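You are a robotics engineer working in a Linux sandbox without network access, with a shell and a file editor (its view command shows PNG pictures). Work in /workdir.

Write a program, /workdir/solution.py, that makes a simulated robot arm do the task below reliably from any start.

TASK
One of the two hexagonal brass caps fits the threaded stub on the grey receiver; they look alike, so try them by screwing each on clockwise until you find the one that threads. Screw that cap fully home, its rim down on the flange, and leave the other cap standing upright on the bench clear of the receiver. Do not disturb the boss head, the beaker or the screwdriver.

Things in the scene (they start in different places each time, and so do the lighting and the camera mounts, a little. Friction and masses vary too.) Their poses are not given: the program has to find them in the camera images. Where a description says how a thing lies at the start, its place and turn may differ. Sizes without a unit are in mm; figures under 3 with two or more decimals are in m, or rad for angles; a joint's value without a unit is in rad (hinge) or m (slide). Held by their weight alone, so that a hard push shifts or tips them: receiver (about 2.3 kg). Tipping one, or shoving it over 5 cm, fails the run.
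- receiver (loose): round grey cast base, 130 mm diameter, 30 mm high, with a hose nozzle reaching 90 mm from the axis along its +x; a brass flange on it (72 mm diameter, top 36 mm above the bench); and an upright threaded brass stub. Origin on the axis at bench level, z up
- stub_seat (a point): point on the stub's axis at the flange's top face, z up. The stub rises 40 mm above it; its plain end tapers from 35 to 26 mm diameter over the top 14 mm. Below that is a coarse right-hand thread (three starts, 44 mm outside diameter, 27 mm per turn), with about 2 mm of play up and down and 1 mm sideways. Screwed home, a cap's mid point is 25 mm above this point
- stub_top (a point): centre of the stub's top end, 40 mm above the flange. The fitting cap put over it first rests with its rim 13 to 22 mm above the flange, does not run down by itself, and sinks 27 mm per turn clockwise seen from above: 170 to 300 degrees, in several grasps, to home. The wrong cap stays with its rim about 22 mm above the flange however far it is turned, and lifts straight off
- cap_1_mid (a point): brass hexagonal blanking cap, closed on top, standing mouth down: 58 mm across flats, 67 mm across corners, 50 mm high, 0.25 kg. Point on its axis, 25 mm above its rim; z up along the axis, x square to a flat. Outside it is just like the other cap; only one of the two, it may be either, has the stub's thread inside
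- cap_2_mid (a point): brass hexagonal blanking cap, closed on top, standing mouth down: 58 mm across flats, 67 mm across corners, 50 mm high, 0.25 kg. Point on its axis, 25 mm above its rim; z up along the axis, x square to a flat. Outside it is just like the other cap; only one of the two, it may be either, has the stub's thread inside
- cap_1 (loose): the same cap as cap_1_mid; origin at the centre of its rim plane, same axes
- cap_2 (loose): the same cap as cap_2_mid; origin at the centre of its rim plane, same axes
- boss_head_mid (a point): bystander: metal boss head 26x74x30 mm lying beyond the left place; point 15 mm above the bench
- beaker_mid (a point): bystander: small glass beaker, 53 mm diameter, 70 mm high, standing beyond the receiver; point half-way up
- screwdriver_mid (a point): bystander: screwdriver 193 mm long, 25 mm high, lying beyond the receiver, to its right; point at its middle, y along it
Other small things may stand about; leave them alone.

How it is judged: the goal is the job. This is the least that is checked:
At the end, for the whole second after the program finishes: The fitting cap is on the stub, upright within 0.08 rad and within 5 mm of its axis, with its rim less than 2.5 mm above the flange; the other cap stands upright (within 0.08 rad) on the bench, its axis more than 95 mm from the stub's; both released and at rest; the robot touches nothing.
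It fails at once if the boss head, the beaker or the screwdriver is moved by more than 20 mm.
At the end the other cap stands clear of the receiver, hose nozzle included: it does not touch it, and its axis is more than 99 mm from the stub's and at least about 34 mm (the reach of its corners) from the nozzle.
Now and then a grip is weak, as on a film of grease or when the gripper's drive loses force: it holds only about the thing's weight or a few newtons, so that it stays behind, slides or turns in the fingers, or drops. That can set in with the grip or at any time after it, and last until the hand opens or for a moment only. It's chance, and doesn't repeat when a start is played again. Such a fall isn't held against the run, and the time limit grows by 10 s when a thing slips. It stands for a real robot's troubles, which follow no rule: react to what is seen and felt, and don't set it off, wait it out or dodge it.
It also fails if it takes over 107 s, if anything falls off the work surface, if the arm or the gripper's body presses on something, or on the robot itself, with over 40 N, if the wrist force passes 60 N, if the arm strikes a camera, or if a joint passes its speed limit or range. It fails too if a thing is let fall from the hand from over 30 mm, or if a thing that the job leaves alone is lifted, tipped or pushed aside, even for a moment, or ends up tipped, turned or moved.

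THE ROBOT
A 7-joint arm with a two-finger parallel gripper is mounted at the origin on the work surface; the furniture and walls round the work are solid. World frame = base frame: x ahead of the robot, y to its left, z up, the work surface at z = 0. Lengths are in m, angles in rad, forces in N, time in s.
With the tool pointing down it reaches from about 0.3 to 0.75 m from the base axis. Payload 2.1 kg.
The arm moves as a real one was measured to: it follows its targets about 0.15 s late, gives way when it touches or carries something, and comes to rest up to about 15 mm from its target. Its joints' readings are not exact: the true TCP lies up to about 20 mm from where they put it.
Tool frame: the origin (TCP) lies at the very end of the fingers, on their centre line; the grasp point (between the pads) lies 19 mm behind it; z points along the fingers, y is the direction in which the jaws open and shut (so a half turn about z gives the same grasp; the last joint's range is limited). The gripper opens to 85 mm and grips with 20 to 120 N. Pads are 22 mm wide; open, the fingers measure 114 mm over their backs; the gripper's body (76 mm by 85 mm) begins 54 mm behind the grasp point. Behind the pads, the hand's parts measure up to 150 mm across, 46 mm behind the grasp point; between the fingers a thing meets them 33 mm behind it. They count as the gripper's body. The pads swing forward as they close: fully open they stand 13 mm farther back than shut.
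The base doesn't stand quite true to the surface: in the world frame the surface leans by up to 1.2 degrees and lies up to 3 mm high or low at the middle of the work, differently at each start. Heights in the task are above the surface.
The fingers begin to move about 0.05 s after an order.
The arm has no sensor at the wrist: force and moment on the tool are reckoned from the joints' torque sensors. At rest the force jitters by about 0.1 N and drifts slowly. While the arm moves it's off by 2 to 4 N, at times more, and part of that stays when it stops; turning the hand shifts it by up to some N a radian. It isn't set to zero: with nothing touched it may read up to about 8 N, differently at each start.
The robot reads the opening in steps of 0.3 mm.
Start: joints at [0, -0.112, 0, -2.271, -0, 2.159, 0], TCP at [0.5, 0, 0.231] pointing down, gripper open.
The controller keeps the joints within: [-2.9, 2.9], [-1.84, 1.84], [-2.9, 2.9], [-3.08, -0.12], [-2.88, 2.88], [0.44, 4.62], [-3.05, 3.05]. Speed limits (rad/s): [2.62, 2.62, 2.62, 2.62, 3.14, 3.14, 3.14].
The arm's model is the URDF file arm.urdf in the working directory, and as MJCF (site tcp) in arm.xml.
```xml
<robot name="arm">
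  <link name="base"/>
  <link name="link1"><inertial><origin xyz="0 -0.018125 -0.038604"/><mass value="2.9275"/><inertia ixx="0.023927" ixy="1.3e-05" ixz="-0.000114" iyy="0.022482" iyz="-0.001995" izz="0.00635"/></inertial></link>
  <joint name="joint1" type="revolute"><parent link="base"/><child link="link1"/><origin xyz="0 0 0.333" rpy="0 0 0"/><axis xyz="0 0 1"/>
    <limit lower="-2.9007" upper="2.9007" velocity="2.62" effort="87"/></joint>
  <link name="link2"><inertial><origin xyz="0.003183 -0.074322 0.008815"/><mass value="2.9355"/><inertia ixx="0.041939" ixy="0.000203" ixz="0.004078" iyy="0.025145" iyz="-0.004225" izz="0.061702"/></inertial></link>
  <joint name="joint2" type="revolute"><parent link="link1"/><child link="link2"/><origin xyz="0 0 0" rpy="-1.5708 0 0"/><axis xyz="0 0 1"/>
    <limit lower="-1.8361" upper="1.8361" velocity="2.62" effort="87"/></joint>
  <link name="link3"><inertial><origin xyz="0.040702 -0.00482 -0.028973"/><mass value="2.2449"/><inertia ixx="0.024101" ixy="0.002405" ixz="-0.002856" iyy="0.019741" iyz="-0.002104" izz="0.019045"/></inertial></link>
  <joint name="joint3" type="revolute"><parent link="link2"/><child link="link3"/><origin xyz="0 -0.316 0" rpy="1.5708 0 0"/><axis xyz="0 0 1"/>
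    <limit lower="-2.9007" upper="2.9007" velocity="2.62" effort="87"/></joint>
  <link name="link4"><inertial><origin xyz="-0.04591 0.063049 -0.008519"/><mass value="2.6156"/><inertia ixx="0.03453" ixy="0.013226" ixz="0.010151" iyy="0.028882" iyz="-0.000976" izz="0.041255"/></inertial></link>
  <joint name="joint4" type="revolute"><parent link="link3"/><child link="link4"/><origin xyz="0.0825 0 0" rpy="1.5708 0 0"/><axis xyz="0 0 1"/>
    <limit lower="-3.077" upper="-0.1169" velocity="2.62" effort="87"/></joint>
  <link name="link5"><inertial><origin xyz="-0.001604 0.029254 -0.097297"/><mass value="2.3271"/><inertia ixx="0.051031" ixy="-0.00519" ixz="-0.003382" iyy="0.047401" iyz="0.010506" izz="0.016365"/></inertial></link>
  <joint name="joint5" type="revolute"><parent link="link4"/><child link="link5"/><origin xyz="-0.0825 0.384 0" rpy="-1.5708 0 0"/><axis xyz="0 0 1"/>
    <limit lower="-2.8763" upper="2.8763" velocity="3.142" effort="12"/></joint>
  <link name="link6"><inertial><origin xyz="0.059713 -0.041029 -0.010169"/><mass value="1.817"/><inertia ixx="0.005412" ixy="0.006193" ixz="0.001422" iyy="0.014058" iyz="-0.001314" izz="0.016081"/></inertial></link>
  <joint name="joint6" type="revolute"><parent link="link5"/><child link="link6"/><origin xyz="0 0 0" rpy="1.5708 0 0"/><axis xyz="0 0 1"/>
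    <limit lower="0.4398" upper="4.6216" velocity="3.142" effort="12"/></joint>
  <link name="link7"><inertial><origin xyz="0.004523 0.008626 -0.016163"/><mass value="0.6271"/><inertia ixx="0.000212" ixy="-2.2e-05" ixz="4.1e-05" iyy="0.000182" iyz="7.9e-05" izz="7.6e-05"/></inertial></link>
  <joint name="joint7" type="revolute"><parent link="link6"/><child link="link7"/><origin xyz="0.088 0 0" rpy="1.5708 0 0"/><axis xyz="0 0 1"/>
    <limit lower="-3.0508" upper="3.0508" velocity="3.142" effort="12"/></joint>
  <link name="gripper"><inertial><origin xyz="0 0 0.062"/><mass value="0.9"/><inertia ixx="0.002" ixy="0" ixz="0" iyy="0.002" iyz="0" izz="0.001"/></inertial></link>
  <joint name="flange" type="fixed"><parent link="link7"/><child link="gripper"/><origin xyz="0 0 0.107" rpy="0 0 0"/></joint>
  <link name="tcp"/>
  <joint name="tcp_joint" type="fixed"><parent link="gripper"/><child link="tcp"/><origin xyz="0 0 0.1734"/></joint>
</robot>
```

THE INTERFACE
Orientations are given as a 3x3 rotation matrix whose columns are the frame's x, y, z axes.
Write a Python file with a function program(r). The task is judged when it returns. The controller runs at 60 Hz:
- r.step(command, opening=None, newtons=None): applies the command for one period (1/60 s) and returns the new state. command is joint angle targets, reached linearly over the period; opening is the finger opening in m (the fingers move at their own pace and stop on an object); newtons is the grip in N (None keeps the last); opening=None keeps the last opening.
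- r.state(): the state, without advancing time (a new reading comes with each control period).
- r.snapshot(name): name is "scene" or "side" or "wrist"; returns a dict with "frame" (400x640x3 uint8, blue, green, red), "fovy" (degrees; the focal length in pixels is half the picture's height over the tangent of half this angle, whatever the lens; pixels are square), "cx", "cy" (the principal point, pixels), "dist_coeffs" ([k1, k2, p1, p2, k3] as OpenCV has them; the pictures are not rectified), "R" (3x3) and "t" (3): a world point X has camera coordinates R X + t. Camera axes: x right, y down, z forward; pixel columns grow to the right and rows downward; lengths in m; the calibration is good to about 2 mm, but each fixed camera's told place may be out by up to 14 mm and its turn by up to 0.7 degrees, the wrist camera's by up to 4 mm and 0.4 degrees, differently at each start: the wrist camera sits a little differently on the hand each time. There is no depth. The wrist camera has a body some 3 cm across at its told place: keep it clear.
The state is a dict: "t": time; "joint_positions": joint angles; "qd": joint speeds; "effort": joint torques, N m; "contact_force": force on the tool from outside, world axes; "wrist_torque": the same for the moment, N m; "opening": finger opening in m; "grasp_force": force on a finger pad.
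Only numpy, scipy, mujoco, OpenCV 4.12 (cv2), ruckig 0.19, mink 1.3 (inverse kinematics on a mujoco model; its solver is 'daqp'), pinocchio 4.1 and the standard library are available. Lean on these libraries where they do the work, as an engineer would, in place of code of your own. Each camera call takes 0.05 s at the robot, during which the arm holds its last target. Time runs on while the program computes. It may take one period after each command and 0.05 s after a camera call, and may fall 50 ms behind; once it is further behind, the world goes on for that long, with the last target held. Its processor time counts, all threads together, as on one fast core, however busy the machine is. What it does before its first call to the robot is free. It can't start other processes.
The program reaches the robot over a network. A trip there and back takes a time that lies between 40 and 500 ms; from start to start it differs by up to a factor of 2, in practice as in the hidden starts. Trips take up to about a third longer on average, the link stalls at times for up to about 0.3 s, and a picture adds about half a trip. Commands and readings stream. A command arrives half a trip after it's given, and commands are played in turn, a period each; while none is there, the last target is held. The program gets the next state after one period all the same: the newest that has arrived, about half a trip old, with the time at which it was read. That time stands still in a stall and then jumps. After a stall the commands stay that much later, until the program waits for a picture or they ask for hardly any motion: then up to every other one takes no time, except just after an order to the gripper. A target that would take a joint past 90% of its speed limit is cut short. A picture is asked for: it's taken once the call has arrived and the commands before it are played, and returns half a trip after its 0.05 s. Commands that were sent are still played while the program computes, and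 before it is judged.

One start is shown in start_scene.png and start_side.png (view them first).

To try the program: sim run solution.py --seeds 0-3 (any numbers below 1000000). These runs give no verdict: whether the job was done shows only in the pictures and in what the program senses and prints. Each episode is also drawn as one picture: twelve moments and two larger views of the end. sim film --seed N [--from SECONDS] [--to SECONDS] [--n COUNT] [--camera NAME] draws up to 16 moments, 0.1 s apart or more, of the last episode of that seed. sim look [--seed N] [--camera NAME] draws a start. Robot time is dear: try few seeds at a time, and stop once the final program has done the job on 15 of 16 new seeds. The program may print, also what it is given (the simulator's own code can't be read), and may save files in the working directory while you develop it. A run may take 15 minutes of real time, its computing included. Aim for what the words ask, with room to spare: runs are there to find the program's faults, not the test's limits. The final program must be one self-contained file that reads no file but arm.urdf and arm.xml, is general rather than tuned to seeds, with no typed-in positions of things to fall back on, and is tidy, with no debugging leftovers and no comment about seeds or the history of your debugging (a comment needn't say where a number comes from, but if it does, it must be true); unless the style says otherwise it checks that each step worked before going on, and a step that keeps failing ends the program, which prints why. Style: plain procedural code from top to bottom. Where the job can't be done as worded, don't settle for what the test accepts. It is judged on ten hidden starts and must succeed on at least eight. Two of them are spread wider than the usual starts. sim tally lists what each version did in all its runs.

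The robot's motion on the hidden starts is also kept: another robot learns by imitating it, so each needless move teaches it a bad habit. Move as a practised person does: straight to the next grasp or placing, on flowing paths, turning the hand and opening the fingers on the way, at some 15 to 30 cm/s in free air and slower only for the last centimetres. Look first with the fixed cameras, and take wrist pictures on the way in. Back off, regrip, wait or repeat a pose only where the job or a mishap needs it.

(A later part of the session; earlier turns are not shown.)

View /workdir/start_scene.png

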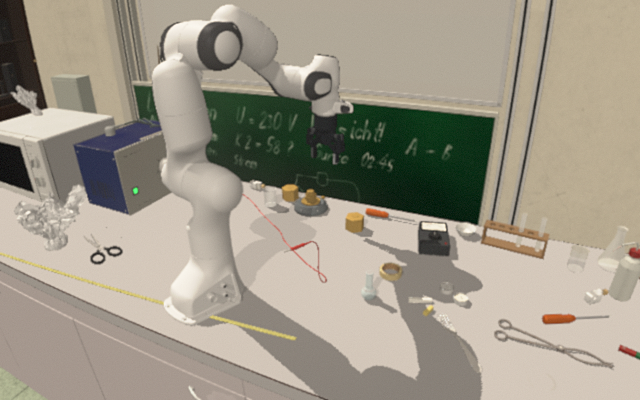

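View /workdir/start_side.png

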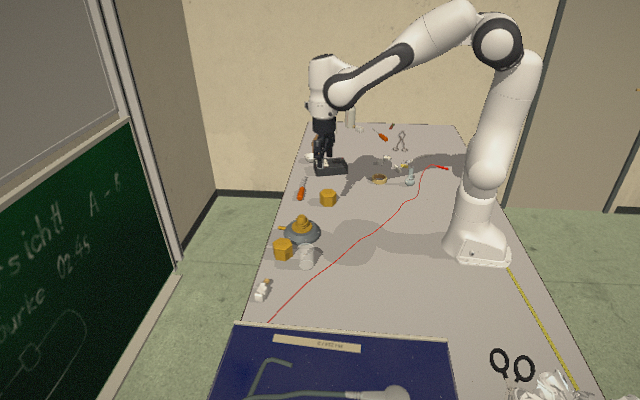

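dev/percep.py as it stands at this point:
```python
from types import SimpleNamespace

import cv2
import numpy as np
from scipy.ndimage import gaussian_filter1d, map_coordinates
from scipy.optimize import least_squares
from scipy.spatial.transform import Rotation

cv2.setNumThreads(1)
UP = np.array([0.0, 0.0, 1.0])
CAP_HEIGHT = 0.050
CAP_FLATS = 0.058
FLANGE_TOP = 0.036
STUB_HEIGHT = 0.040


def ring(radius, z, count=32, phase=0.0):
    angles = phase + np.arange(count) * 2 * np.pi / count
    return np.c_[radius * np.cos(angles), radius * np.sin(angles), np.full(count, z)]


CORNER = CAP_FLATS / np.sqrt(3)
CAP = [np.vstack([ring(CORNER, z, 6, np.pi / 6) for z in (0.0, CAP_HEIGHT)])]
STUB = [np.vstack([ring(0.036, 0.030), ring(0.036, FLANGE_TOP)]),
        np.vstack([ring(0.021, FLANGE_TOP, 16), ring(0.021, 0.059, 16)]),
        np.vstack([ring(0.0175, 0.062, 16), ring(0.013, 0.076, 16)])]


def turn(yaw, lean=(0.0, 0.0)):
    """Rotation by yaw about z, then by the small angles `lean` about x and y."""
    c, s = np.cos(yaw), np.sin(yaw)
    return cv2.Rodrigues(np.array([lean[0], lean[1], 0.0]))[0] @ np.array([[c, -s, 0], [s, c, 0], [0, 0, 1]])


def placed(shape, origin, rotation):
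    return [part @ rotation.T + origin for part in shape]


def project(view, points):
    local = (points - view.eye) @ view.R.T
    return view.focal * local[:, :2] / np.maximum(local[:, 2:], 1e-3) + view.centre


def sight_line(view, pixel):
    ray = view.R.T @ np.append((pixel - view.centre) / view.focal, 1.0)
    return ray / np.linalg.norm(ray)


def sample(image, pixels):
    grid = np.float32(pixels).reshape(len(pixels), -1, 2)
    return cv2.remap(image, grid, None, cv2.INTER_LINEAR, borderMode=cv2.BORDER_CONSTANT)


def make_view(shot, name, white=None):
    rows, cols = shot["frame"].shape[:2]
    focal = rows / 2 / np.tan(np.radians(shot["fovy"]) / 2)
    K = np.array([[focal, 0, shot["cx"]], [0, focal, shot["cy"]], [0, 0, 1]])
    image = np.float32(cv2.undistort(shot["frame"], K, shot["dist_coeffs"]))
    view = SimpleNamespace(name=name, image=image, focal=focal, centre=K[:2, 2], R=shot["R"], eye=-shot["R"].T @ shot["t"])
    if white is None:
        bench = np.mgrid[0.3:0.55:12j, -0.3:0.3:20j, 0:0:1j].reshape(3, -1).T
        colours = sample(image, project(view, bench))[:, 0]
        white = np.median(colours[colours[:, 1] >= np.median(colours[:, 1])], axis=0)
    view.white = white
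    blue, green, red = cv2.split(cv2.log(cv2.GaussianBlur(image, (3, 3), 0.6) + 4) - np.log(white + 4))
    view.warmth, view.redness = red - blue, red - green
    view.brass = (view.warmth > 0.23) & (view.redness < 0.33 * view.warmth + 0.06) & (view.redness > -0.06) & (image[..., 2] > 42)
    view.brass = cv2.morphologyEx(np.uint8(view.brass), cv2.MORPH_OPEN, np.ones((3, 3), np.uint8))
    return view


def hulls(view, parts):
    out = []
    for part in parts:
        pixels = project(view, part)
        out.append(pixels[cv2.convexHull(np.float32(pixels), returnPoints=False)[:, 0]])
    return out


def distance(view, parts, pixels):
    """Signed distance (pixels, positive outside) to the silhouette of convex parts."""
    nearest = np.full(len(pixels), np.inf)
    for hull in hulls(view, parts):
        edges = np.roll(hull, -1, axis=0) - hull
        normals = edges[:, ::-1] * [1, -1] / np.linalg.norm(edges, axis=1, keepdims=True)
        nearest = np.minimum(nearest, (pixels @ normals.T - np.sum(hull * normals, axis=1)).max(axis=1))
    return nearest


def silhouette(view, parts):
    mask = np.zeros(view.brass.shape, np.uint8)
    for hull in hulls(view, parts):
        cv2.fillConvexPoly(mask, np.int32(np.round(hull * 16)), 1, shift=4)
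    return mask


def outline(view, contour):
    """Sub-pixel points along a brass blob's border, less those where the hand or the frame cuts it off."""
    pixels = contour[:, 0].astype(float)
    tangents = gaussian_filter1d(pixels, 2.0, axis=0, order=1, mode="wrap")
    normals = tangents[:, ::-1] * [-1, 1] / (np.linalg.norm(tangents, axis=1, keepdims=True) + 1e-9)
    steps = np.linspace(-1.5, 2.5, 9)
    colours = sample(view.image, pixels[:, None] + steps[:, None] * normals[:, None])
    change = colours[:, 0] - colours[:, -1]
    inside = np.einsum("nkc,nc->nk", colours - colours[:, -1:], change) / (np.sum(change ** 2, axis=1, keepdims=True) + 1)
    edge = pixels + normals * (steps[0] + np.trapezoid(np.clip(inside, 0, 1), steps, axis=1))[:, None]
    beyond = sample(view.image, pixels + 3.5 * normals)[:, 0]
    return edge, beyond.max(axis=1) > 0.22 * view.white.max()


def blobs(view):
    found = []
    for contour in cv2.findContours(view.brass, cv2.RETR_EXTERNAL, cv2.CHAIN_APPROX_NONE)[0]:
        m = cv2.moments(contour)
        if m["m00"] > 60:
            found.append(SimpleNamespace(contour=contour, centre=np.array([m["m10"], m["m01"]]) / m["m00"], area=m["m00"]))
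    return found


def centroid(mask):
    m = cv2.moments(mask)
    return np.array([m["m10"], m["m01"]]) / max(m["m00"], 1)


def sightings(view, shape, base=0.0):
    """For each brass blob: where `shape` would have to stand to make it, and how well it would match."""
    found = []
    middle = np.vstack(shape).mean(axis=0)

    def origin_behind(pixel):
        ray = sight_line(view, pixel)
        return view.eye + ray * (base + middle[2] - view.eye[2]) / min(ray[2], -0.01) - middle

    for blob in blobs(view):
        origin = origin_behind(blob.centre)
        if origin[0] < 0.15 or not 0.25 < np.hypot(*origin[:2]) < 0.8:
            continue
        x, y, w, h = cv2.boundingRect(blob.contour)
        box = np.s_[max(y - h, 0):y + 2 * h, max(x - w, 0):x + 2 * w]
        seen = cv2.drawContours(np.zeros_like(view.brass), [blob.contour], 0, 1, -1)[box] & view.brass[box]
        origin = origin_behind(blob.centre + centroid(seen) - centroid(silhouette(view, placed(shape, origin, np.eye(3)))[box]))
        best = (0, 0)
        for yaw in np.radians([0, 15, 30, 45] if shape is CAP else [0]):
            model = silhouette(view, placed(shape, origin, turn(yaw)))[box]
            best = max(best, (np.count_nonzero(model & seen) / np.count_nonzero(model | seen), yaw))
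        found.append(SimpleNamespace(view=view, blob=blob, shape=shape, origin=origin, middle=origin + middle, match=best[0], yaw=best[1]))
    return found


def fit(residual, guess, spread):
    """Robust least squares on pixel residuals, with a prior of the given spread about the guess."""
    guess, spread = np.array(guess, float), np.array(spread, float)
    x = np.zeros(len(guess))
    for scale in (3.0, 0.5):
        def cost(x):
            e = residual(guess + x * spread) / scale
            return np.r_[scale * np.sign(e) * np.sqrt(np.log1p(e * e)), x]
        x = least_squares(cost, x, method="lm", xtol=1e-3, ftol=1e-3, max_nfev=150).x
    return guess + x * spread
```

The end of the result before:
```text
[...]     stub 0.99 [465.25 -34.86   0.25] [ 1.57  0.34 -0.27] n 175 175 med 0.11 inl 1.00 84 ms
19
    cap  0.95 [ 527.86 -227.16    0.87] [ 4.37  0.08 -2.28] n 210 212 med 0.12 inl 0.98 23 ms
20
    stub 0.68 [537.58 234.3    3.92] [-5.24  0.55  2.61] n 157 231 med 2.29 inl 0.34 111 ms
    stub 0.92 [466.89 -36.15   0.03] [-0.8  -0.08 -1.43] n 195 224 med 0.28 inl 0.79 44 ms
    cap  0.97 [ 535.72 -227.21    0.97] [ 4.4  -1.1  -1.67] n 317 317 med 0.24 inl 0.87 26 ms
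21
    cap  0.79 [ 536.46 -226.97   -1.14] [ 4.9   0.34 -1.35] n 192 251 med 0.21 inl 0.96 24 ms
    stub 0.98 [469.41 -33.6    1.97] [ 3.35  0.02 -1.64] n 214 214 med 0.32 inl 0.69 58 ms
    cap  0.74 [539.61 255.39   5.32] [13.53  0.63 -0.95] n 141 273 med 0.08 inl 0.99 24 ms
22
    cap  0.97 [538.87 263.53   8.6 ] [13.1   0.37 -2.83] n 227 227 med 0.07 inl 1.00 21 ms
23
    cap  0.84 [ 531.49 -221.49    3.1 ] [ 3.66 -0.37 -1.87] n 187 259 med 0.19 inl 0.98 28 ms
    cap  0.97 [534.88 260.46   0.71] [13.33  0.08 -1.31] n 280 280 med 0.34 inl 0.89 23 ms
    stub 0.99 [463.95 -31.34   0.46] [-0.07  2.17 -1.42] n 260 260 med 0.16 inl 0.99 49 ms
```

```bash
cd /workdir; cat >> dev/percep.py <<'E'


def mount_error(view, tcp, hand, opening, tip=-0.013):
    """Where the wrist camera really sits less where it is told to, in its own axes, from the open fingertips."""
    dark = cv2.GaussianBlur(np.log(view.image[..., 1] + 20), (0, 0), 0.8)
    slopes = [np.clip(cv2.Sobel(dark, cv2.CV_32F, *order, scale=1 / 8), -0.4, 0.4) for order in ((1, 0), (0, 1))]
    offsets = np.mgrid[-13:13:105j, -13:13:105j].reshape(2, -1).T
    corners, seen = [], []
    for side in (1, -1):
        inner = np.linspace([-0.006, side * opening / 2, tip], [0.007, side * opening / 2, tip], 9)
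        front = np.linspace([-0.011, side * (opening / 2 + 0.001), tip], [-0.011, side * (opening / 2 + 0.006), tip], 6)
        inner, front = (project(view, edge @ hand.T + tcp) for edge in (inner, front))
        score = side * sample(slopes[0], offsets[:, None] + inner).mean(axis=1) - sample(slopes[1], offsets[:, None] + front).mean(axis=1)
        corners.append(hand @ [-0.004, side * opening / 2, tip] + tcp)
        seen.append(offsets[np.argmax(score)])
    corners, seen = np.array(corners), np.array(seen)
    target = project(view, corners) + seen
    return least_squares(lambda d: (project(view, corners - d @ view.R) - target).ravel(), np.zeros(3), x_scale=1e-3).x, seen
E
cat > dev/t4.py <<'E'
import sys,pickle,glob,time,mujoco; sys.path.insert(0,'dev')
from percep import *
np.set_printoptions(precision=2,suppress=True,linewidth=190)
M=mujoco.MjModel.from_xml_path('arm.xml');D=mujoco.MjData(M)
def fk(q):
    D.qpos[:]=q;mujoco.mj_kinematics(M,D);return D.site_xpos[0].copy(),D.site_xmat[0].reshape(3,3).copy()
if __name__=='__main__':
    ds=[]
    for f in sorted(glob.glob('data/start_*.pkl')):
        d=pickle.load(open(f,'rb'));d['wrist']['state']=d['state'];ds.append(d['wrist'])
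    for f in sorted(glob.glob('data/p1_*')): ds+=pickle.load(open(f,'rb'))[1][2:]
    A=[]
    for d in ds:
        v=make_view(d,'wrist');p,R=fk(d['state']['joint_positions'])
        e,seen=mount_error(v,p,R,d['state']['opening']);e=R.T@v.R.T@e;A.append(e*1e3);print(e*1e3,seen.ravel(),d['state']['opening'])
    print(np.mean(A[:24],0),np.std(A[:24],0))
E
python3 dev/t4.py
```

```text
[-1.06  0.67  4.28] [-1.25  6.5   3.25  5.5 ] 0.08544900000000001
[-3.44  1.76  4.13] [ 1.5  10.75  5.    9.5 ] 0.08544900000000001
[-3.15 -2.16  3.16] [-5.75  8.75 -3.25  8.5 ] 0.08544900000000001
[-4.51  1.18  2.24] [ 1.75  9.75  2.75 10.5 ] 0.08544900000000001
[-2.21 -0.89  3.33] [-3.5   6.75 -0.5   7.5 ] 0.08544900000000001
[-1.43  1.69  5.25] [0.25 7.75 5.75 7.5 ] 0.08544900000000001
[-1.29  2.13  3.49] [2.25 5.75 5.75 5.5 ] 0.08544900000000001
[-1.74 -0.64  3.18] [-3.    6.5   0.    5.75] 0.08544900000000001
[-4.75  1.72  1.18] [3.5  9.5  3.25 9.5 ] 0.08544900000000001
[0.19 0.1  5.19] [-3.25  4.75  2.75  4.5 ] 0.08544900000000001
[-3.94 -1.93  0.71] [-3.5   7.75 -4.    7.5 ] 0.08544900000000001
[-1.4   2.58  4.17] [2.75 6.5  7.   6.5 ] 0.08544900000000001
[-3.14  1.48  3.16] [1.5  8.75 4.   8.5 ] 0.08544900000000001
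[-0.48 -3.    4.96] [-9.25  5.75 -3.75  5.5 ] 0.08544900000000001
[-3.52 -0.17  4.36] [-2.5  10.5   1.25 10.5 ] 0.08544900000000001
[ 1.13 -0.02  4.91] [-3.5   2.5   2.5   2.75] 0.08544900000000001
[-3.53  1.18  5.44] [-0.5  11.75  4.5  11.5 ] 0.08544900000000001
[-2.57 -1.56  2.55] [-4.25  6.5  -2.25  7.5 ] 0.08544900000000001
[-0.07  0.65  3.56] [-1.   3.5  3.   3.5] 0.08544900000000001
[-1.16  0.72  4.1 ] [-1.    6.5   3.25  5.5 ] 0.08544900000000001
[-2.92  1.11  1.54] [1.75 6.75 2.5  6.5 ] 0.08544900000000001
[-2.11  0.96  5.87] [-1.5  9.5  4.5  9.5] 0.08544900000000001
[ 1.77 -2.44  1.26] [-6.  -1.5 -4.  -2.5] 0.08544900000000001
[-3.25 -1.99  2.97] [-5.25  8.75 -3.    8.5 ] 0.08544900000000001
[-0.8   0.55 -0.45] [1.5  1.5  0.75 0.5 ] 0.08544900000000001
[-0.8   0.55 -0.45] [1.5  1.5  0.75 0.5 ] 0.08544900000000001
[-0.8   0.55 -0.45] [1.5  1.5  0.75 0.5 ] 0.08544900000000001
[-0.9   0.6  -0.64] [1.75 1.5  0.75 0.5 ] 0.08544900000000001
[-0.9   0.6  -0.64] [1.75 1.5  0.75 0.5 ] 0.08544900000000001
[-0.8   0.55 -0.45] [1.5  1.5  0.75 0.5 ] 0.08544900000000001
[1.42 1.5  0.71] [ 2.25 -2.25  3.5  -1.5 ] 0.08544900000000001
[1.42 1.5  0.71] [ 2.25 -2.25  3.5  -1.5 ] 0.08544900000000001
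[1.52 1.45 0.9 ] [ 2.   -2.25  3.5  -1.5 ] 0.08544900000000001
[1.52 1.45 0.9 ] [ 2.   -2.25  3.5  -1.5 ] 0.08544900000000001
[1.52 1.57 0.9 ] [ 2.25 -2.25  3.75 -1.5 ] 0.08544900000000001
[1.42 1.5  0.71] [ 2.25 -2.25  3.5  -1.5 ] 0.08544900000000001
[-2.02  0.13  3.54] [1.68 1.57 1.4 ]
```

```bash
cd /workdir; cat > dev/t5.py <<'E'
import sys,pickle,glob,time,mujoco,copy; sys.path.insert(0,'dev')
from percep import *
from t4 import fk
np.set_printoptions(precision=2,suppress=True,linewidth=190)
for f in sorted(glob.glob('data/p1_*')):
    obs=[];objs=[]
    for d in pickle.load(open(f,'rb'))[1][2:]:
        v=make_view(d,'wrist');q=d['state']['joint_positions'];p,R=fk(q)
        mp=R.T@(v.eye-p);mR=v.R@R
        for x,y in zip(sightings(v,CAP),sightings(v,STUB)):
            s=x if x.match>y.match else y
            if s.match<.9: continue
            pts,ok=outline(v,s.blob.contour)
            k=[i for i,o in enumerate(objs) if np.linalg.norm(o.origin-s.origin)<.04]
            if not k: objs.append(s);k=[len(objs)-1]
            obs.append((v,q,k[0],pts[ok][::2]))
    def res(x):
        out=[];Rp=turn(0,x[14:16])
        ct,cb,hb=x[16:19]
        cap=[np.vstack([ring(CORNER-cb,0,6,np.pi/6),ring(CORNER,abs(cb),6,np.pi/6),ring(CORNER,.05-abs(ct)+hb,6,np.pi/6),ring(CORNER-ct,.05+hb,6,np.pi/6)])]
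        for v,q,k,pts in obs:
            p,R=fk(q+x[:7]);w=copy.copy(v);w.eye=p+R@(mp+x[7:10]);w.R=mR@Rotation.from_rotvec(x[10:13]).as_matrix()@R.T
            o=x[20+3*k:23+3*k];org=np.array([.5,0,x[13]])+Rp@[o[0]-.5,o[1],0]
            out.append(distance(w,placed(cap if objs[k].shape is CAP else STUB,org,Rp@turn(o[2])),pts)-x[19])
        return np.concatenate(out)
    g=np.r_[np.zeros(16),.001,.0005,0,0,np.concatenate([[*o.origin[:2],o.yaw] for o in objs])]
    sp=np.r_[[.01]*7,[.004]*3,[.004]*3,.003,.012,.012,.002,.002,.001,.3,[.03,.03,.3]*3]
    x=g
    for sc in (3,.4):
        def cost(z):
            e=res(g+z*sp)/sc;return np.r_[sc*np.sign(e)*np.sqrt(np.log1p(e*e)),z*.5]
        x=g+sp*least_squares(cost,(x-g)/sp,method='lm',xtol=1e-5).x
    print(len(obs),'med',np.median(abs(res(x))));print('dq mrad',x[:7]*1e3,'mount',x[7:10]*1e3,np.degrees(x[10:13]),'plane',x[13]*1e3,np.degrees(x[14:16]),'chamfer top,bottom,h',x[16:19]*1e3,'bias',x[19])
E
time python3 dev/t5.py
```

```text
10 med 0.11066570133256241
dq mrad [ -2.03   7.     6.09   3.71  21.47 -21.96  -4.66] mount [0.61 1.07 2.21] [-0.14  0.05  0.04] plane 0.4101548987233374 [-0.19  0.52] chamfer top,bottom,h [-0.35 -0.23 -2.48] bias -0.07610322748838676
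10 med 0.11663827016826644
dq mrad [ -1.69  13.22   4.75   5.51  21.85 -21.45  -9.94] mount [2.95 1.01 0.19] [0.11 0.07 0.09] plane -3.278101252052152 [0.94 0.18] chamfer top,bottom,h [-0.52 -0.43 -2.7 ] bias -0.21833662753230512

real	0m8.725s
user	0m9.078s
sys	0m0.172s
```

```bash
cd /workdir; cat >> dev/percep.py <<'E'


def bare_bench(view):
    """Mask of the bench in a wrist picture: its large, smooth, neutral patches, lit or shaded."""
    light = cv2.GaussianBlur(cv2.log(view.image[..., 1] + 20), (0, 0), 0.7)
    smooth = cv2.morphologyEx(light, cv2.MORPH_GRADIENT, np.ones((3, 3), np.uint8)) < 0.028
    smooth &= (np.abs(view.warmth) < 0.17) & (np.abs(view.redness) < 0.09) & (view.image[..., 1] > 0.3 * view.white[1])
    smooth = cv2.erode(np.uint8(smooth), np.ones((3, 3), np.uint8))
    _, labels, stats, _ = cv2.connectedComponentsWithStats(smooth, connectivity=4)
    large = stats[:, cv2.CC_STAT_AREA] > (0.05 * view.focal / view.eye[2]) ** 2
    large[0] = False
    return cv2.dilate(np.float32(large[labels]), np.ones((7, 7), np.uint8))


def crowding(views, origin, yaws):
    """For each hand yaw, how much of the ground under the two fingers is not seen to be bare (0 to 1)."""
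    spots = np.array([[x, side * y, 0] for side in (1, -1) for y in (0.042, 0.05, 0.058, 0.066, 0.074) for x in np.linspace(-0.02, 0.02, 5)])
    ground = np.vstack([spots @ turn(yaw).T + origin for yaw in yaws])
    seen = np.max([[sample(view.bench, project(view, ground + z * UP))[:, 0] for z in (0.002, 0.02, 0.045)] for view in views], axis=0)
    bare = np.maximum(seen[:2].max(axis=0), 0.6 * seen[2])
    return 1 - bare.reshape(len(yaws), -1).mean(axis=1)
E
cat > dev/t6.py <<'E'
import sys,pickle,glob,time; sys.path.insert(0,'dev')
from percep import *
ds=[pickle.load(open(f,'rb'))['wrist'] for f in sorted(glob.glob('data/start_*.pkl'))]
ims=[]
for i,d in enumerate(ds):
    v=make_view(d,'wrist');v.bench=bare_bench(v);im=np.uint8(v.image);im[...,1]=np.where(v.bench>0,np.minimum(im[...,1]+40.,255),im[...,1])
    for x,y in zip(sightings(v,CAP),sightings(v,STUB)):
        if x.match>max(y.match,.7):
            yaws=x.yaw+np.pi/2+np.arange(3)*np.pi/3;c=crowding([v],x.origin,yaws)
            for yw,cc in zip(yaws,c):
                for s in (1,-1):
                    p=project(v,np.array([[a,s*b,.01] for a,b in((-.011,.037),(.011,.037),(.011,.055),(-.011,.055))])@turn(yw).T+x.origin)
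                    cv2.polylines(im,[np.int32(p)],True,(255,0,0) if cc==c.min() else (0,0,255),1)
                cv2.putText(im,'%d'%(cc*100),tuple(np.int32(p[2])),0,.45,(0,0,0))
    ims.append(im[:310])
for k,n in ((0,'m'),(12,'m2')): cv2.imwrite('data/%s.png'%n,np.vstack([np.hstack(ims[i:i+3]) for i in range(k,k+12,3)]))
E
python3 dev/t6.py
```

View /workdir/data/m.png

View /workdir/data/m2.png

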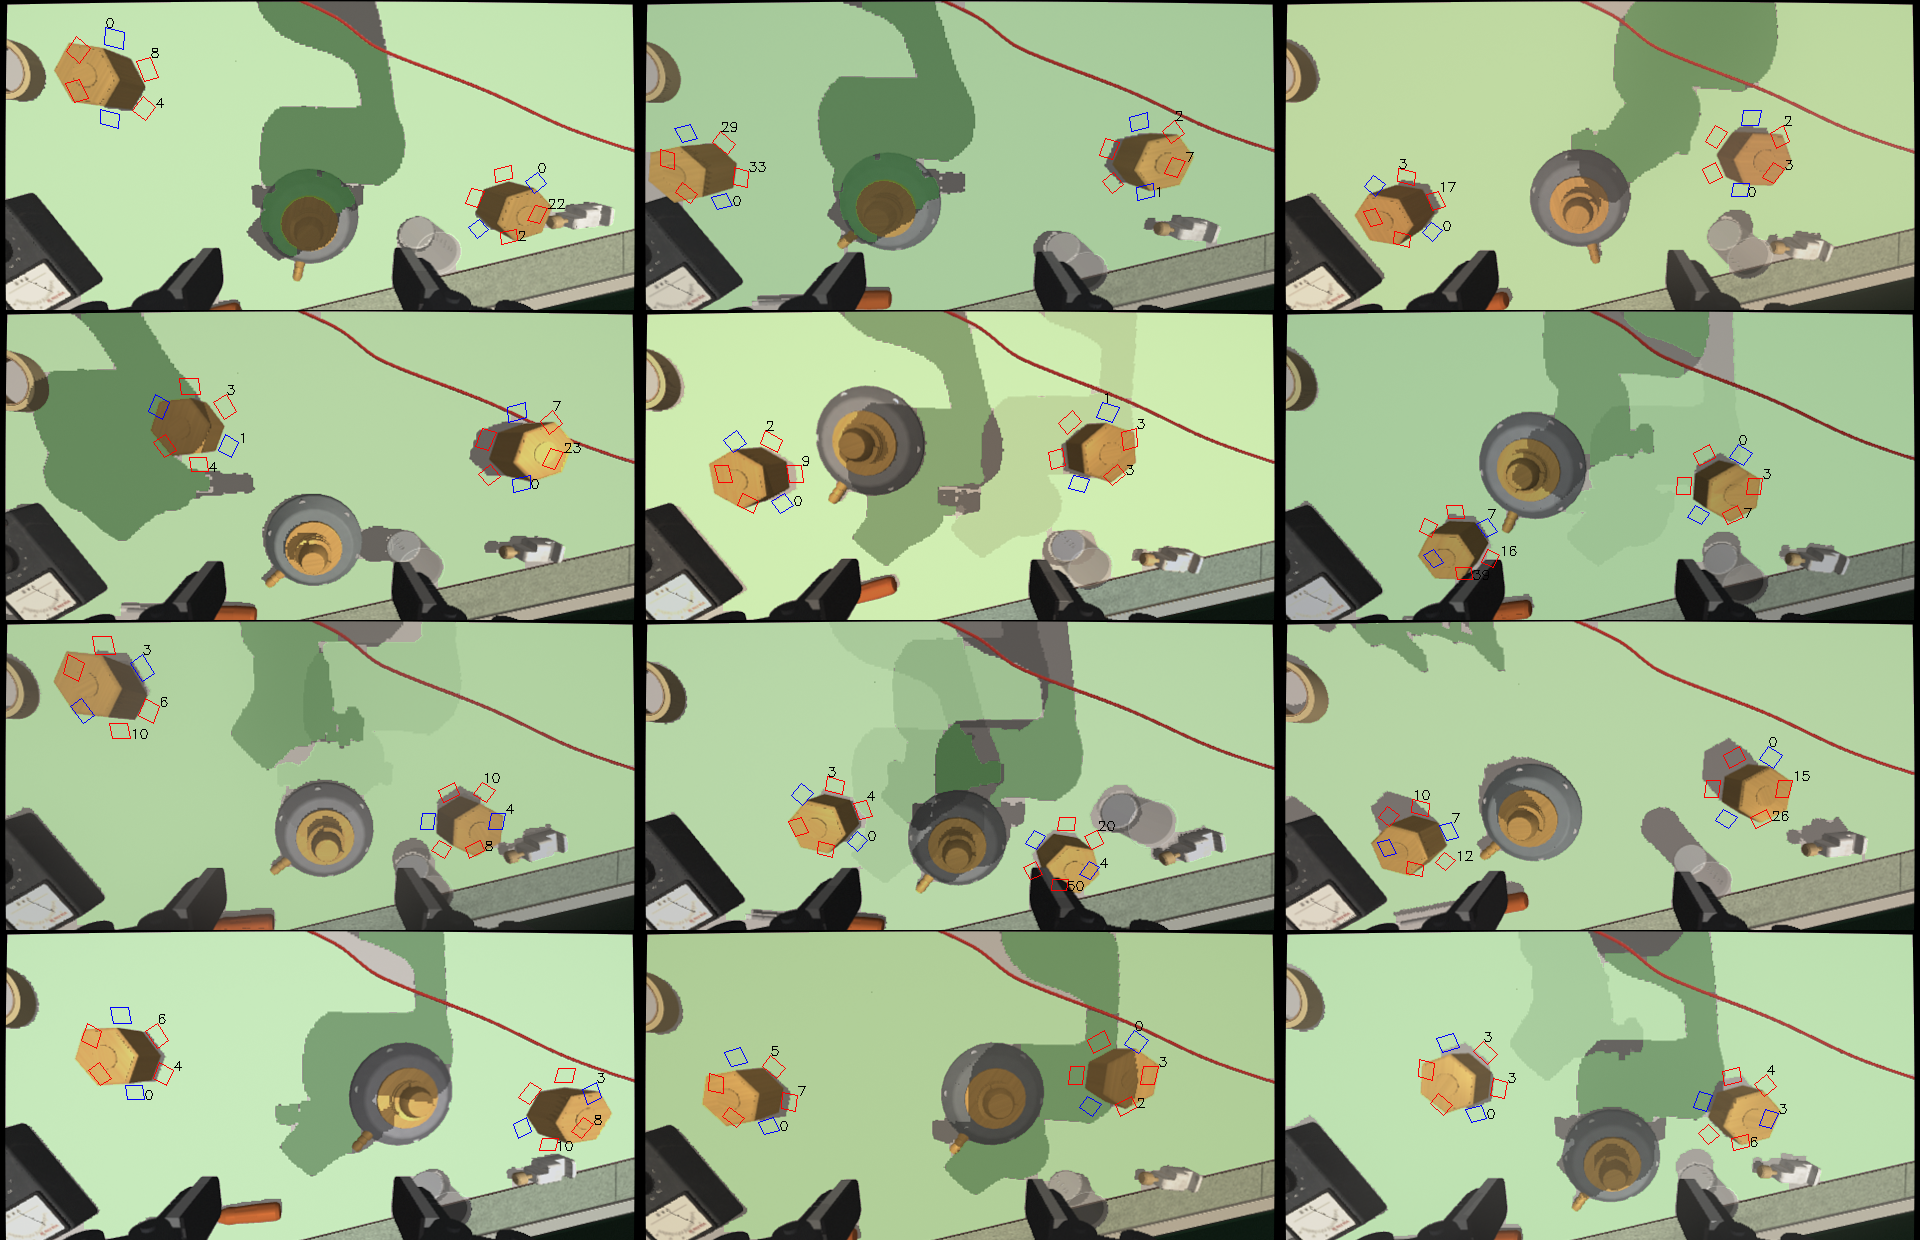

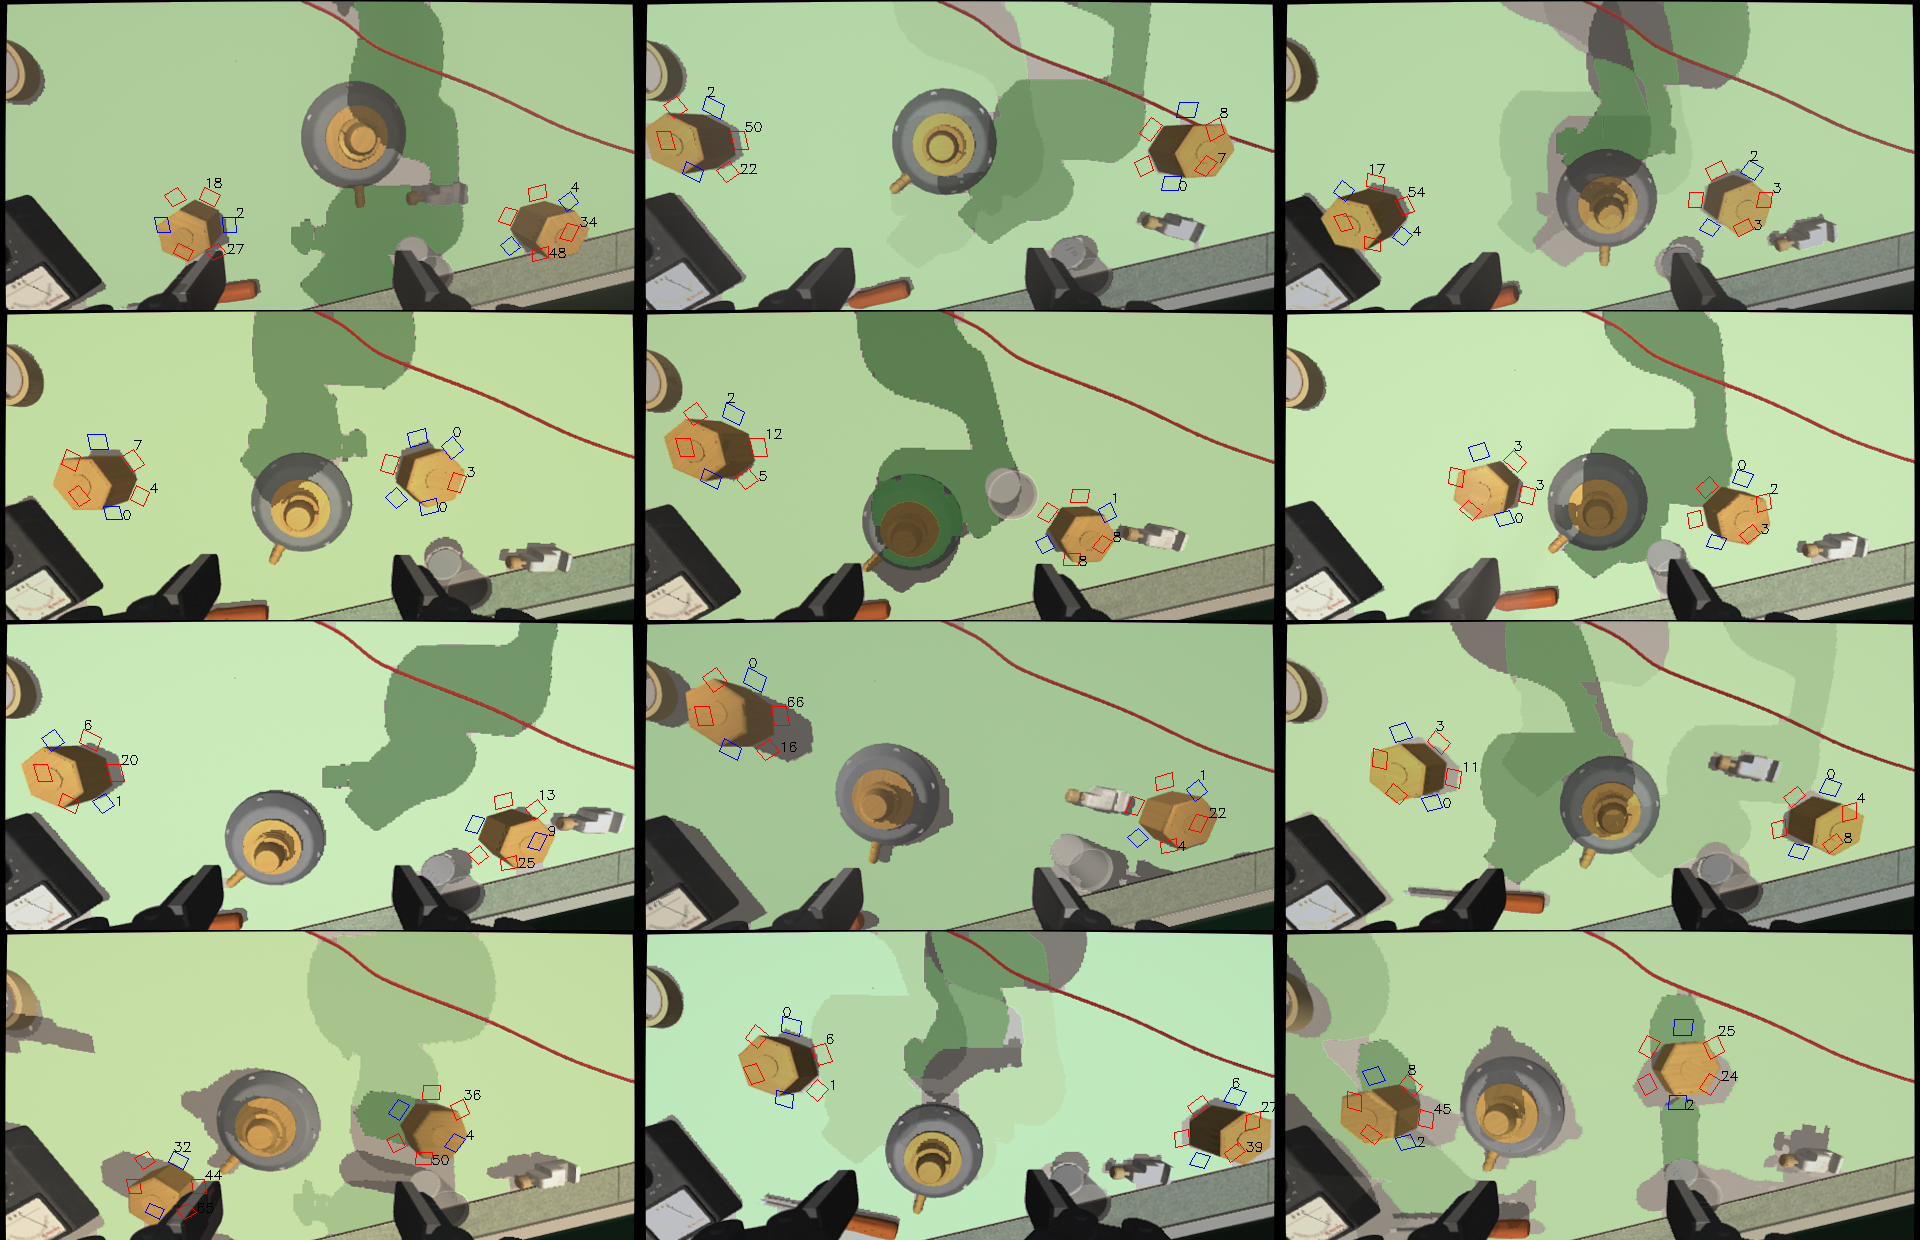

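```bash
cd /workdir; cat > solution.py <<'E'
"""Find the cap that threads onto the receiver's stub and screw it home."""
from types import SimpleNamespace

import cv2
import mink
import mujoco
import numpy as np
import ruckig
from scipy.ndimage import gaussian_filter1d
from scipy.optimize import least_squares

cv2.setNumThreads(1)

# ---------------------------------------------------------------- the parts

CAP_HEIGHT = 0.050
CAP_FLATS = 0.058
CAP_CORNER = CAP_FLATS / np.sqrt(3)
CAP_WEIGHT = 2.45
FLANGE_TOP = 0.036
STUB_HEIGHT = 0.040
SINK_PER_RAD = 0.027 / (2 * np.pi)
FLAT_STEP = np.pi / 3
UP = np.array([0.0, 0.0, 1.0])


def ring(radius, z, count=32, phase=0.0):
    angles = phase + np.arange(count) * 2 * np.pi / count
    return np.c_[radius * np.cos(angles), radius * np.sin(angles), np.full(count, z)]


CAP = [np.vstack([ring(CAP_CORNER, z, 6) for z in (0.0, 0.0475)])]
STUB = [np.vstack([ring(0.036, 0.030), ring(0.036, FLANGE_TOP)]),
        np.vstack([ring(0.021, FLANGE_TOP, 16), ring(0.021, 0.059, 16)]),
        np.vstack([ring(0.0175, 0.062, 16), ring(0.013, 0.076, 16)])]


def turn(yaw, lean=(0.0, 0.0)):
    """Rotation by yaw about z, then by the horizontal rotation vector `lean`."""
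    c, s = np.cos(yaw), np.sin(yaw)
    return cv2.Rodrigues(np.array([lean[0], lean[1], 0.0]))[0] @ np.array([[c, -s, 0], [s, c, 0], [0, 0, 1]])


def placed(shape, origin, rotation):
    return [part @ rotation.T + origin for part in shape]


# ---------------------------------------------------------------- the arm

DT = 1 / 60
DOWN = np.diag([1.0, -1.0, -1.0])
WRIST_RANGE = 2.88
JOINT_STIFFNESS = np.diag([40.0, 30, 50, 25, 35, 25, 10])
JOINT_DAMPING = np.diag([4.0, 6, 5, 5, 3, 2, 1])
FLANGE_STIFFNESS = np.diag([750.0] * 3 + [15.0] * 3)
FLANGE_DAMPING = np.diag([37.0] * 3 + [2.0] * 3)
FRICTION = np.array([0.42, 1.0, 0.35, 0.85, 0.8, 0.78, 0.46])
TORQUE_OFFSET = np.array([-0.22, -1.4, -0.25, 0.87, 0.12, 0.21, 0.04])
FAST, SLOW = 0.27, 0.10
JAWS_OPEN, JAWS_SHUT, GRIP = 0.076, 0.040, 70.0

MODEL = mujoco.MjModel.from_xml_path("arm.xml")
KINEMATICS = mujoco.MjData(MODEL)
HAND = MODEL.body("gripper").id


def hand_pose(joints):
    KINEMATICS.qpos[:] = joints
    mujoco.mj_kinematics(MODEL, KINEMATICS)
    return KINEMATICS.site_xpos[0].copy(), KINEMATICS.site_xmat[0].reshape(3, 3).copy()


def connect(r):
    state = r.state()
    joints = state["joint_positions"].copy()
    tcp, hand = hand_pose(joints)
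    yaw = np.arctan2(hand[1, 0], hand[0, 0])
    lean = cv2.Rodrigues(hand @ DOWN @ turn(-yaw))[0][:2, 0]
    posture = mink.PostureTask(MODEL, cost=[0, 0, 0.3, 0, 0, 0, 0])
    posture.set_target(joints)
    return SimpleNamespace(r=r, state=state, plan=mink.Configuration(MODEL, joints), tasks=[mink.FrameTask("tcp", "site", 1.0, 1.0), posture],
                           goal=np.r_[tcp, yaw, lean], point=np.zeros(3), speeds=np.zeros(7), sliding=np.zeros(7), torque=np.zeros(7),
                           lift=0.0, opening=None, holding=False, mount=np.zeros(3), white={})


def step(arm, goal):
    before = arm.plan.q
    hand = turn(goal[3], goal[4:]) @ DOWN
    arm.tasks[0].set_target(mink.SE3.from_rotation_and_translation(mink.SO3.from_matrix(hand), goal[:3] - hand @ arm.point))
    arm.plan.integrate_inplace(mink.solve_ik(arm.plan, arm.tasks, 1.0, "daqp", 1e-6), 1.0)
    joints, data = arm.plan.q, arm.plan.data
    speeds = (joints - before) / DT
    jacobian, inertial = np.zeros((6, 7)), np.zeros(7)
    mujoco.mj_jacBody(MODEL, data, jacobian[:3], jacobian[3:], HAND)
    mujoco.mj_crb(MODEL, data)
    mujoco.mj_mulM(MODEL, data, inertial, np.clip((speeds - arm.speeds) / DT, -5, 5))
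    arm.sliding = np.clip(arm.sliding + (joints - before) / 0.001, -1, 1)
    arm.torque += 0.3 * (TORQUE_OFFSET + FRICTION * arm.sliding + inertial + arm.lift * jacobian[2] - arm.torque)
    drag = (JOINT_DAMPING + jacobian.T @ FLANGE_DAMPING @ jacobian) @ speeds
    lead = np.linalg.solve(JOINT_STIFFNESS + jacobian.T @ FLANGE_STIFFNESS @ jacobian, arm.torque + drag)
    arm.goal, arm.speeds = goal.copy(), speeds
    arm.state = arm.r.step(np.clip(joints + lead, *(MODEL.jnt_range.T + [[0.03], [-0.03]])), arm.opening, GRIP)


def measured(arm):
    """Position and yaw of the steered point, as the joints last read."""
    tcp, hand = hand_pose(arm.state["joint_positions"])
    yaw = np.arctan2(hand[1, 0], hand[0, 0])
    return np.r_[tcp + hand @ arm.point, arm.goal[3] + (yaw - arm.goal[3] + np.pi) % (2 * np.pi) - np.pi]


def steer_by(arm, point):
    """From now on goals are for this point, given in the tool frame."""
    arm.goal[:3] += turn(arm.goal[3], arm.goal[4:]) @ DOWN @ (point - arm.point)
    arm.point = np.array(point)


def progress(change, speed):
    """Share of a straight leg covered after each period, under speed, acceleration and jerk limits."""
    length = max(np.linalg.norm(change[:3]), speed * abs(change[3]) / 1.9, speed * np.linalg.norm(change[4:]) / 0.8, 1e-4)
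    request, leg = ruckig.InputParameter(1), ruckig.Trajectory(1)
    request.target_position, request.max_velocity = [length], [speed]
    request.max_acceleration, request.max_jerk = [0.8], [6.0]
    ruckig.Ruckig(1).calculate(request, leg)
    return np.array([leg.at_time(t)[0][0] / length for t in np.arange(DT, leg.duration + DT, DT)])


def move(arm, *legs):
    """Flow through legs of (goal, speed, overlap): each sets off `overlap` seconds before the last one ends."""
    path = arm.goal[None].copy()
    for goal, speed, overlap in legs:
        change = goal - path[-1]
        shares = progress(change, speed)
        start = max(len(path) - min(int(overlap / DT), len(shares)), 1)
        path = np.pad(path, ((0, start + len(shares) - len(path)), (0, 0)), mode="edge")
        path[start:] += shares[:, None] * change
    for goal in path[1:]:
        step(arm, goal)


def wait(arm, done, seconds):
    for _ in range(int(seconds / DT)):
        if done():
            return True
        step(arm, arm.goal)
    return done()


# ---------------------------------------------------------------- seeing

E
python3 - <<'E'
s=open('dev/percep.py').read()
body=s[s.index('def project('):]
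body=body.replace('tip=-0.013','tip=-0.016').replace('[-0.011, side','[-0.0092, side').replace(", x_scale=1e-3).x, seen",", x_scale=1e-3).x").replace('(0.042, 0.05, 0.058, 0.066, 0.074)','np.linspace(0.042, 0.082, 6)')
open('solution.py','a').write(body+'''

def look(arm, name):
    view = make_view(arm.r.snapshot(name), name, arm.white.get(name))
    arm.white[name] = view.white
    arm.state = arm.r.state()
    if name == "wrist":
        if not hasattr(arm, "told"):
            tcp, hand = hand_pose(arm.state["joint_positions"])
            arm.told = hand.T @ (view.eye - tcp), view.R @ hand
            arm.mount = mount_error(view, tcp, hand, arm.state["opening"])
        view.hand = view.R.T @ arm.told[1]
        view.tcp = view.eye - view.hand @ arm.told[0]
        view.eye = view.eye + arm.mount @ view.R
    return view


def edge_points(view, blob):
    points, clear = outline(view, blob.contour)
    return points[clear]


def survey(arm):
    views = [look(arm, name) for name in ("scene", "side", "wrist")]
    wrist = views[-1]
    pool = [max(pair, key=lambda s: s.match) for view in views for pair in zip(sightings(view, CAP), sightings(view, STUB))]
    pool = [s for s in pool if s.match > 0.7]
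    things = []
    for shape in (STUB, CAP, CAP):
        groups = [[t for t in pool if t.shape is shape and (t is s or t.view is not s.view and np.linalg.norm(np.cross(s.middle - t.view.eye, sight_line(t.view, t.blob.centre))) < 0.05)] for s in pool if s.shape is shape]
        group = max(groups, key=lambda g: sum(t.match - 0.6 for t in g))
        pool = [s for s in pool if not any(s is t for t in group)]
        things.append(group[-1])
    seen = [t for t in things if t.view is wrist]
    points = [edge_points(wrist, t.blob)[::2] for t in seen]

    def origin(p, x, y):
        return np.array([x, y, p[0] + p[1] * y - p[2] * (x - 0.5)])

    def residual(p):
        return np.concatenate([distance(wrist, placed(t.shape, origin(p, *q[:2]), turn(q[2], p[1:3])), pts) for t, pts, q in zip(seen, points, p[3:].reshape(-1, 3))])
    p = fit(residual, np.r_[0, 0, 0, np.ravel([[*t.origin[:2], t.yaw] for t in seen])], [0.015, 0.03, 0.03] + [0.02, 0.02, 0.3] * len(seen))
    for t, q in zip(seen, p[3:].reshape(-1, 3)):
        t.origin, t.yaw = origin(p, *q[:2]), q[2]
    wrist.bench = bare_bench(wrist)
    print("survey", p[:3], [t.origin for t in things], arm.mount, arm.r.state()["t"])
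    return SimpleNamespace(view=wrist, lean=p[1:3], up=turn(0, p[1:3])[:, 2], base=things[0].origin), things[1:]


def pose(scene, origin, height, yaw):
    return np.r_[origin + height * scene.up, yaw, scene.lean]


def azimuth(origin):
    return np.arctan2(origin[1], origin[0])


def pick(arm, scene, cap, first):
    wound = azimuth(scene.base) + WRIST_RANGE
    yaws = cap.yaw + FLAT_STEP * np.arange(-7, 8)
    yaws = yaws[np.abs(yaws - azimuth(cap.origin)) < WRIST_RANGE]
    cost = crowding([scene.view], cap.origin, yaws) + 0.03 * ((yaws - arm.goal[3]) ** 2 + (yaws - wound) ** 2) / 2
    yaw = yaws[np.argmin(cost)]
    arm.opening = JAWS_OPEN
    legs = [] if first else [(arm.goal + [0, 0, 0.08, 0, 0, 0], FAST, 0)]
    move(arm, *legs, (pose(scene, cap.origin, 0.085, yaw), FAST, 0.25))
    view = look(arm, "wrist")
    s = min(sightings(view, CAP, cap.origin[2]), key=lambda s: np.linalg.norm(s.origin - cap.origin))
    points = edge_points(view, s.blob)
    res = lambda p: distance(view, placed(CAP, p[:3], turn(p[3], scene.lean)), points)
    p = fit(res, np.r_[s.origin, s.yaw], [0.02, 0.02, 0.01, 0.3])
    print("cap", (p[:3] - cap.origin) * 1e3, np.median(np.abs(res(p))), arm.state["t"])
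    cap.origin, cap.yaw = p[:3], yaw + (p[3] - yaw + FLAT_STEP / 2) % FLAT_STEP - FLAT_STEP / 2
    move(arm, (pose(scene, cap.origin, 0.06, cap.yaw), FAST, 0), (pose(scene, cap.origin, 0.014, cap.yaw), 0.14, 0.6))
    arm.opening = JAWS_SHUT
    wait(arm, lambda: arm.state["grasp_force"] > 30, 1.5)
    tcp, hand = hand_pose(arm.state["joint_positions"])
    point = hand.T @ (cap.origin - tcp)
    print("grasp", point * 1e3, arm.state["opening"], arm.state["t"])
    steer_by(arm, point * [1, 0, 1])
    arm.lift = CAP_WEIGHT


def gap(arm, scene):
    return (measured(arm)[:3] - scene.base) @ scene.up - FLANGE_TOP


def put_on(arm, scene):
    wound = azimuth(scene.base) + WRIST_RANGE
    above = pose(scene, scene.base, 0.096, wound)
    move(arm, (np.r_[arm.goal[:2], above[2], arm.goal[3:]], FAST, 0), (above, FAST, 0.3))
    view = look(arm, "wrist")
    blob = max(blobs(view), key=lambda b: cv2.pointPolygonTest(b.contour, tuple(project(view, (view.tcp + view.hand @ (arm.point - 0.04 * UP))[None])[0]), True))
    points = edge_points(view, blob)
    res = lambda p: distance(view, placed(CAP, view.tcp + view.hand @ p[:3], view.hand @ DOWN) + placed(STUB, p[3:6], turn(0, scene.lean)), points)
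    p = fit(res, np.r_[arm.point, scene.base], [0.003, 0.001, 0.003, 0.005, 0.005, 0.001])
    print("over", p[:3] * 1e3, (p[3:6] - scene.base) * 1e3, np.median(np.abs(res(p))), arm.state["t"])
    steer_by(arm, p[:3])
    scene.base = p[3:6]
    move(arm, (pose(scene, scene.base, 0.084, wound), FAST, 0), (pose(scene, scene.base, FLANGE_TOP + 0.021, wound), 0.06, 0.25))
    arm.lift = -3.5
    for _ in range(50):
        step(arm, pose(scene, scene.base, FLANGE_TOP + np.clip(gap(arm, scene), 0.012, 0.021), wound))
    print("rest", gap(arm, scene) * 1e3, (measured(arm)[:2] - arm.goal[:2]) * 1e3, arm.state["t"])


def screw(arm, scene):
    start_gap, start_yaw = gap(arm, scene), arm.goal[3]
    yaw, rate, torque, zero = start_yaw, 0.0, 0.0, arm.state["wrist_torque"][2]
    result = None
    while result is None or rate > 0:
        now, turned = gap(arm, scene), start_yaw - measured(arm)[3]
        torque += 0.3 * (arm.state["wrist_torque"][2] - zero - torque)
        if turned > 2.6 and start_gap - now < 0.003:
            result = result or "wrong"
        if torque > 0.5 and now < 0.005:
            result = result or "home"
        if yaw - azimuth(scene.base) < -WRIST_RANGE + rate ** 2 / 10:
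            result = result or "limit"
        want = 0 if result else 1.4 if now > 0.006 else 0.35
        rate += np.clip(want - rate, -5 * DT, 5 * DT)
        yaw -= rate * DT
        step(arm, pose(scene, scene.base, FLANGE_TOP + max(now, start_gap - (start_yaw - yaw) * SINK_PER_RAD - 0.002), yaw))
    print("screw", result, gap(arm, scene) * 1e3, np.degrees(start_yaw - yaw), torque, arm.state["t"])
    return result


def release(arm):
    arm.opening, arm.lift = JAWS_OPEN, 0.0
    wait(arm, lambda: arm.state["opening"] > 0.066, 1.5)
    steer_by(arm, np.zeros(3))


def program(r):
    np.set_printoptions(precision=4, suppress=True)
    arm = connect(r)
    scene, caps = survey(arm)
    caps.sort(key=lambda cap: np.linalg.norm(cap.origin - scene.base))
    for cap in caps:
        pick(arm, scene, cap, cap is caps[0])
        put_on(arm, scene)
        result = screw(arm, scene)
        look(arm, "wrist")
        if result != "wrong":
            break
        arm.lift = CAP_WEIGHT
        move(arm, (pose(scene, scene.base, 0.096, arm.goal[3]), 0.15, 0), (pose(scene, cap.origin, 0.096, cap.yaw), FAST, 0.15),
             (pose(scene, cap.origin, 0.01, cap.yaw), FAST, 0.3), (pose(scene, cap.origin, -0.004, cap.yaw), 0.04, 0.2))
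        wait(arm, lambda: False, 0.4)
        print("down", (measured(arm)[:3] - cap.origin) * 1e3, arm.state["t"])
        release(arm)
    release(arm)
    look(arm, "wrist")
    move(arm, (arm.goal + [0, 0, 0.07, 0, 0, 0], FAST, 0))
    look(arm, "wrist")
    look(arm, "side")
''')
E
cat > dev/wrap.py <<'E'


# ---- development wrapper: records everything
import pickle as _pk, time as _tm, sys as _sys, traceback as _tb
_program = program
class _R:
    def __init__(s, r): s.r = r; s.log = []; s.pics = []
    def state(s): return s.r.state()
    def step(s, q, o=None, n=None):
        a = _sys._getframe(1).f_locals.get('arm')
        st = s.r.step(q, o, n)
        s.log.append((q, o, st, a.plan.q, a.goal, a.point, a.lift)); return st
    def snapshot(s, n):
        d = s.r.snapshot(n); s.pics.append(dict(d, name=n, k=len(s.log), state=s.r.state(), by=_sys._getframe(2).f_code.co_name)); return d
def program(r):
    w = _R(r)
    try: _program(w)
    except Exception: print(_tb.format_exc())
    f = '/workdir/data/run_%d.pkl' % (_tm.time_ns() // 1000 % 10**11); print('LOG', f)
    _pk.dump((w.log, w.pics), open(f, 'wb'))
E
cat > dev/run.sh <<'E'
#!/bin/bash
# usage: run.sh seeds [extra.py]
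cd /workdir; cat solution.py $2 dev/wrap.py > dev/_run.py
sim run dev/_run.py --seeds $1 | tee data/last.txt | grep -v -e LOG -e printed: -e drawn
awk '/^seed [0-9]+:/{s=$2} /LOG/{sub(":","",s); system("mv "$2" data/s"s".pkl")}' data/last.txt
E
chmod +x dev/run.sh; time dev/run.sh 0-1
```

```text
seed 0: ran (19.05 s, 0.15 s of it while the program computed)
  peaks (forces smoothed over 0.04 s; joint_speed as a share of its limit): {'wrist_N': 13.96, 'joint_speed': 0.63}
    survey [ 0.0097 -0.0113 -0.0215] [array([ 0.5366, -0.0845,  0.0114]), array([ 0.4919, -0.3113,  0.013 ]), array([0.4797, 0.235 , 0.0066])] [-0.0018 -0.002   0.0004] 0.7667
    cap [-7.6277  1.0818 -5.2808] 0.08664479795254465 2.7833
    grasp [ 2.438  -2.6729 12.8465] 0.057330000000000006 3.775
    over [ 4.7455 -0.2415 13.38  ] [-4.0898  3.7731 -1.1498] 0.18862759965313103 5.95
    rest 20.958481469256427 [-0.6244 -0.1555] 7.6083
    screw limit -0.1958324678253756 329.68946461486195 0.2839095283428854 15.5
seed 1: ran (35.16 s, 0.14 s of it while the program computed)
  peaks (forces smoothed over 0.04 s; joint_speed as a share of its limit): {'wrist_N': 16.57, 'joint_speed': 0.73}
    survey [ 0.0073 -0.0229 -0.0068] [array([ 0.5337, -0.0164,  0.0079]), array([ 0.5457, -0.2446,  0.0132]), array([0.4767, 0.1942, 0.0027])] [ 0.0022 -0.0014 -0.0002] 0.825
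    cap [-1.749   8.1659  5.6502] 0.14932284815370167 2.4833
    grasp [-5.4998  0.2575 14.0605] 0.057057000000000004 3.5083
    over [-6.2006 -0.1194 13.3634] [-4.2762  4.5714  0.6265] 0.18713303183432828 6.075
    rest 21.63114334661354 [0.4591 0.1142] 7.75
    screw wrong 21.34561024351292 179.14480394423782 -0.14804130753952244 10.25
    down [1.6403 1.9852 0.3214] 13.5333
    cap [-6.9238  1.0681 -4.1481] 0.10158712233669576 16.825
    grasp [ 2.405  -0.8784 12.888 ] 0.057330000000000006 17.8583
    over [ 4.1815  0.0419 13.4254] [-0.0836 -0.2303 -0.3022] 0.2651181404870613 20.025
    rest 17.149334616985264 [-0.6592  0.8186] 21.6417
    screw limit 0.24395747438688692 330.0236899953552 0.33306165914404134 31.5417
2 run

real	2m25.893s
user	0m0.103s
sys	0m0.056s
```

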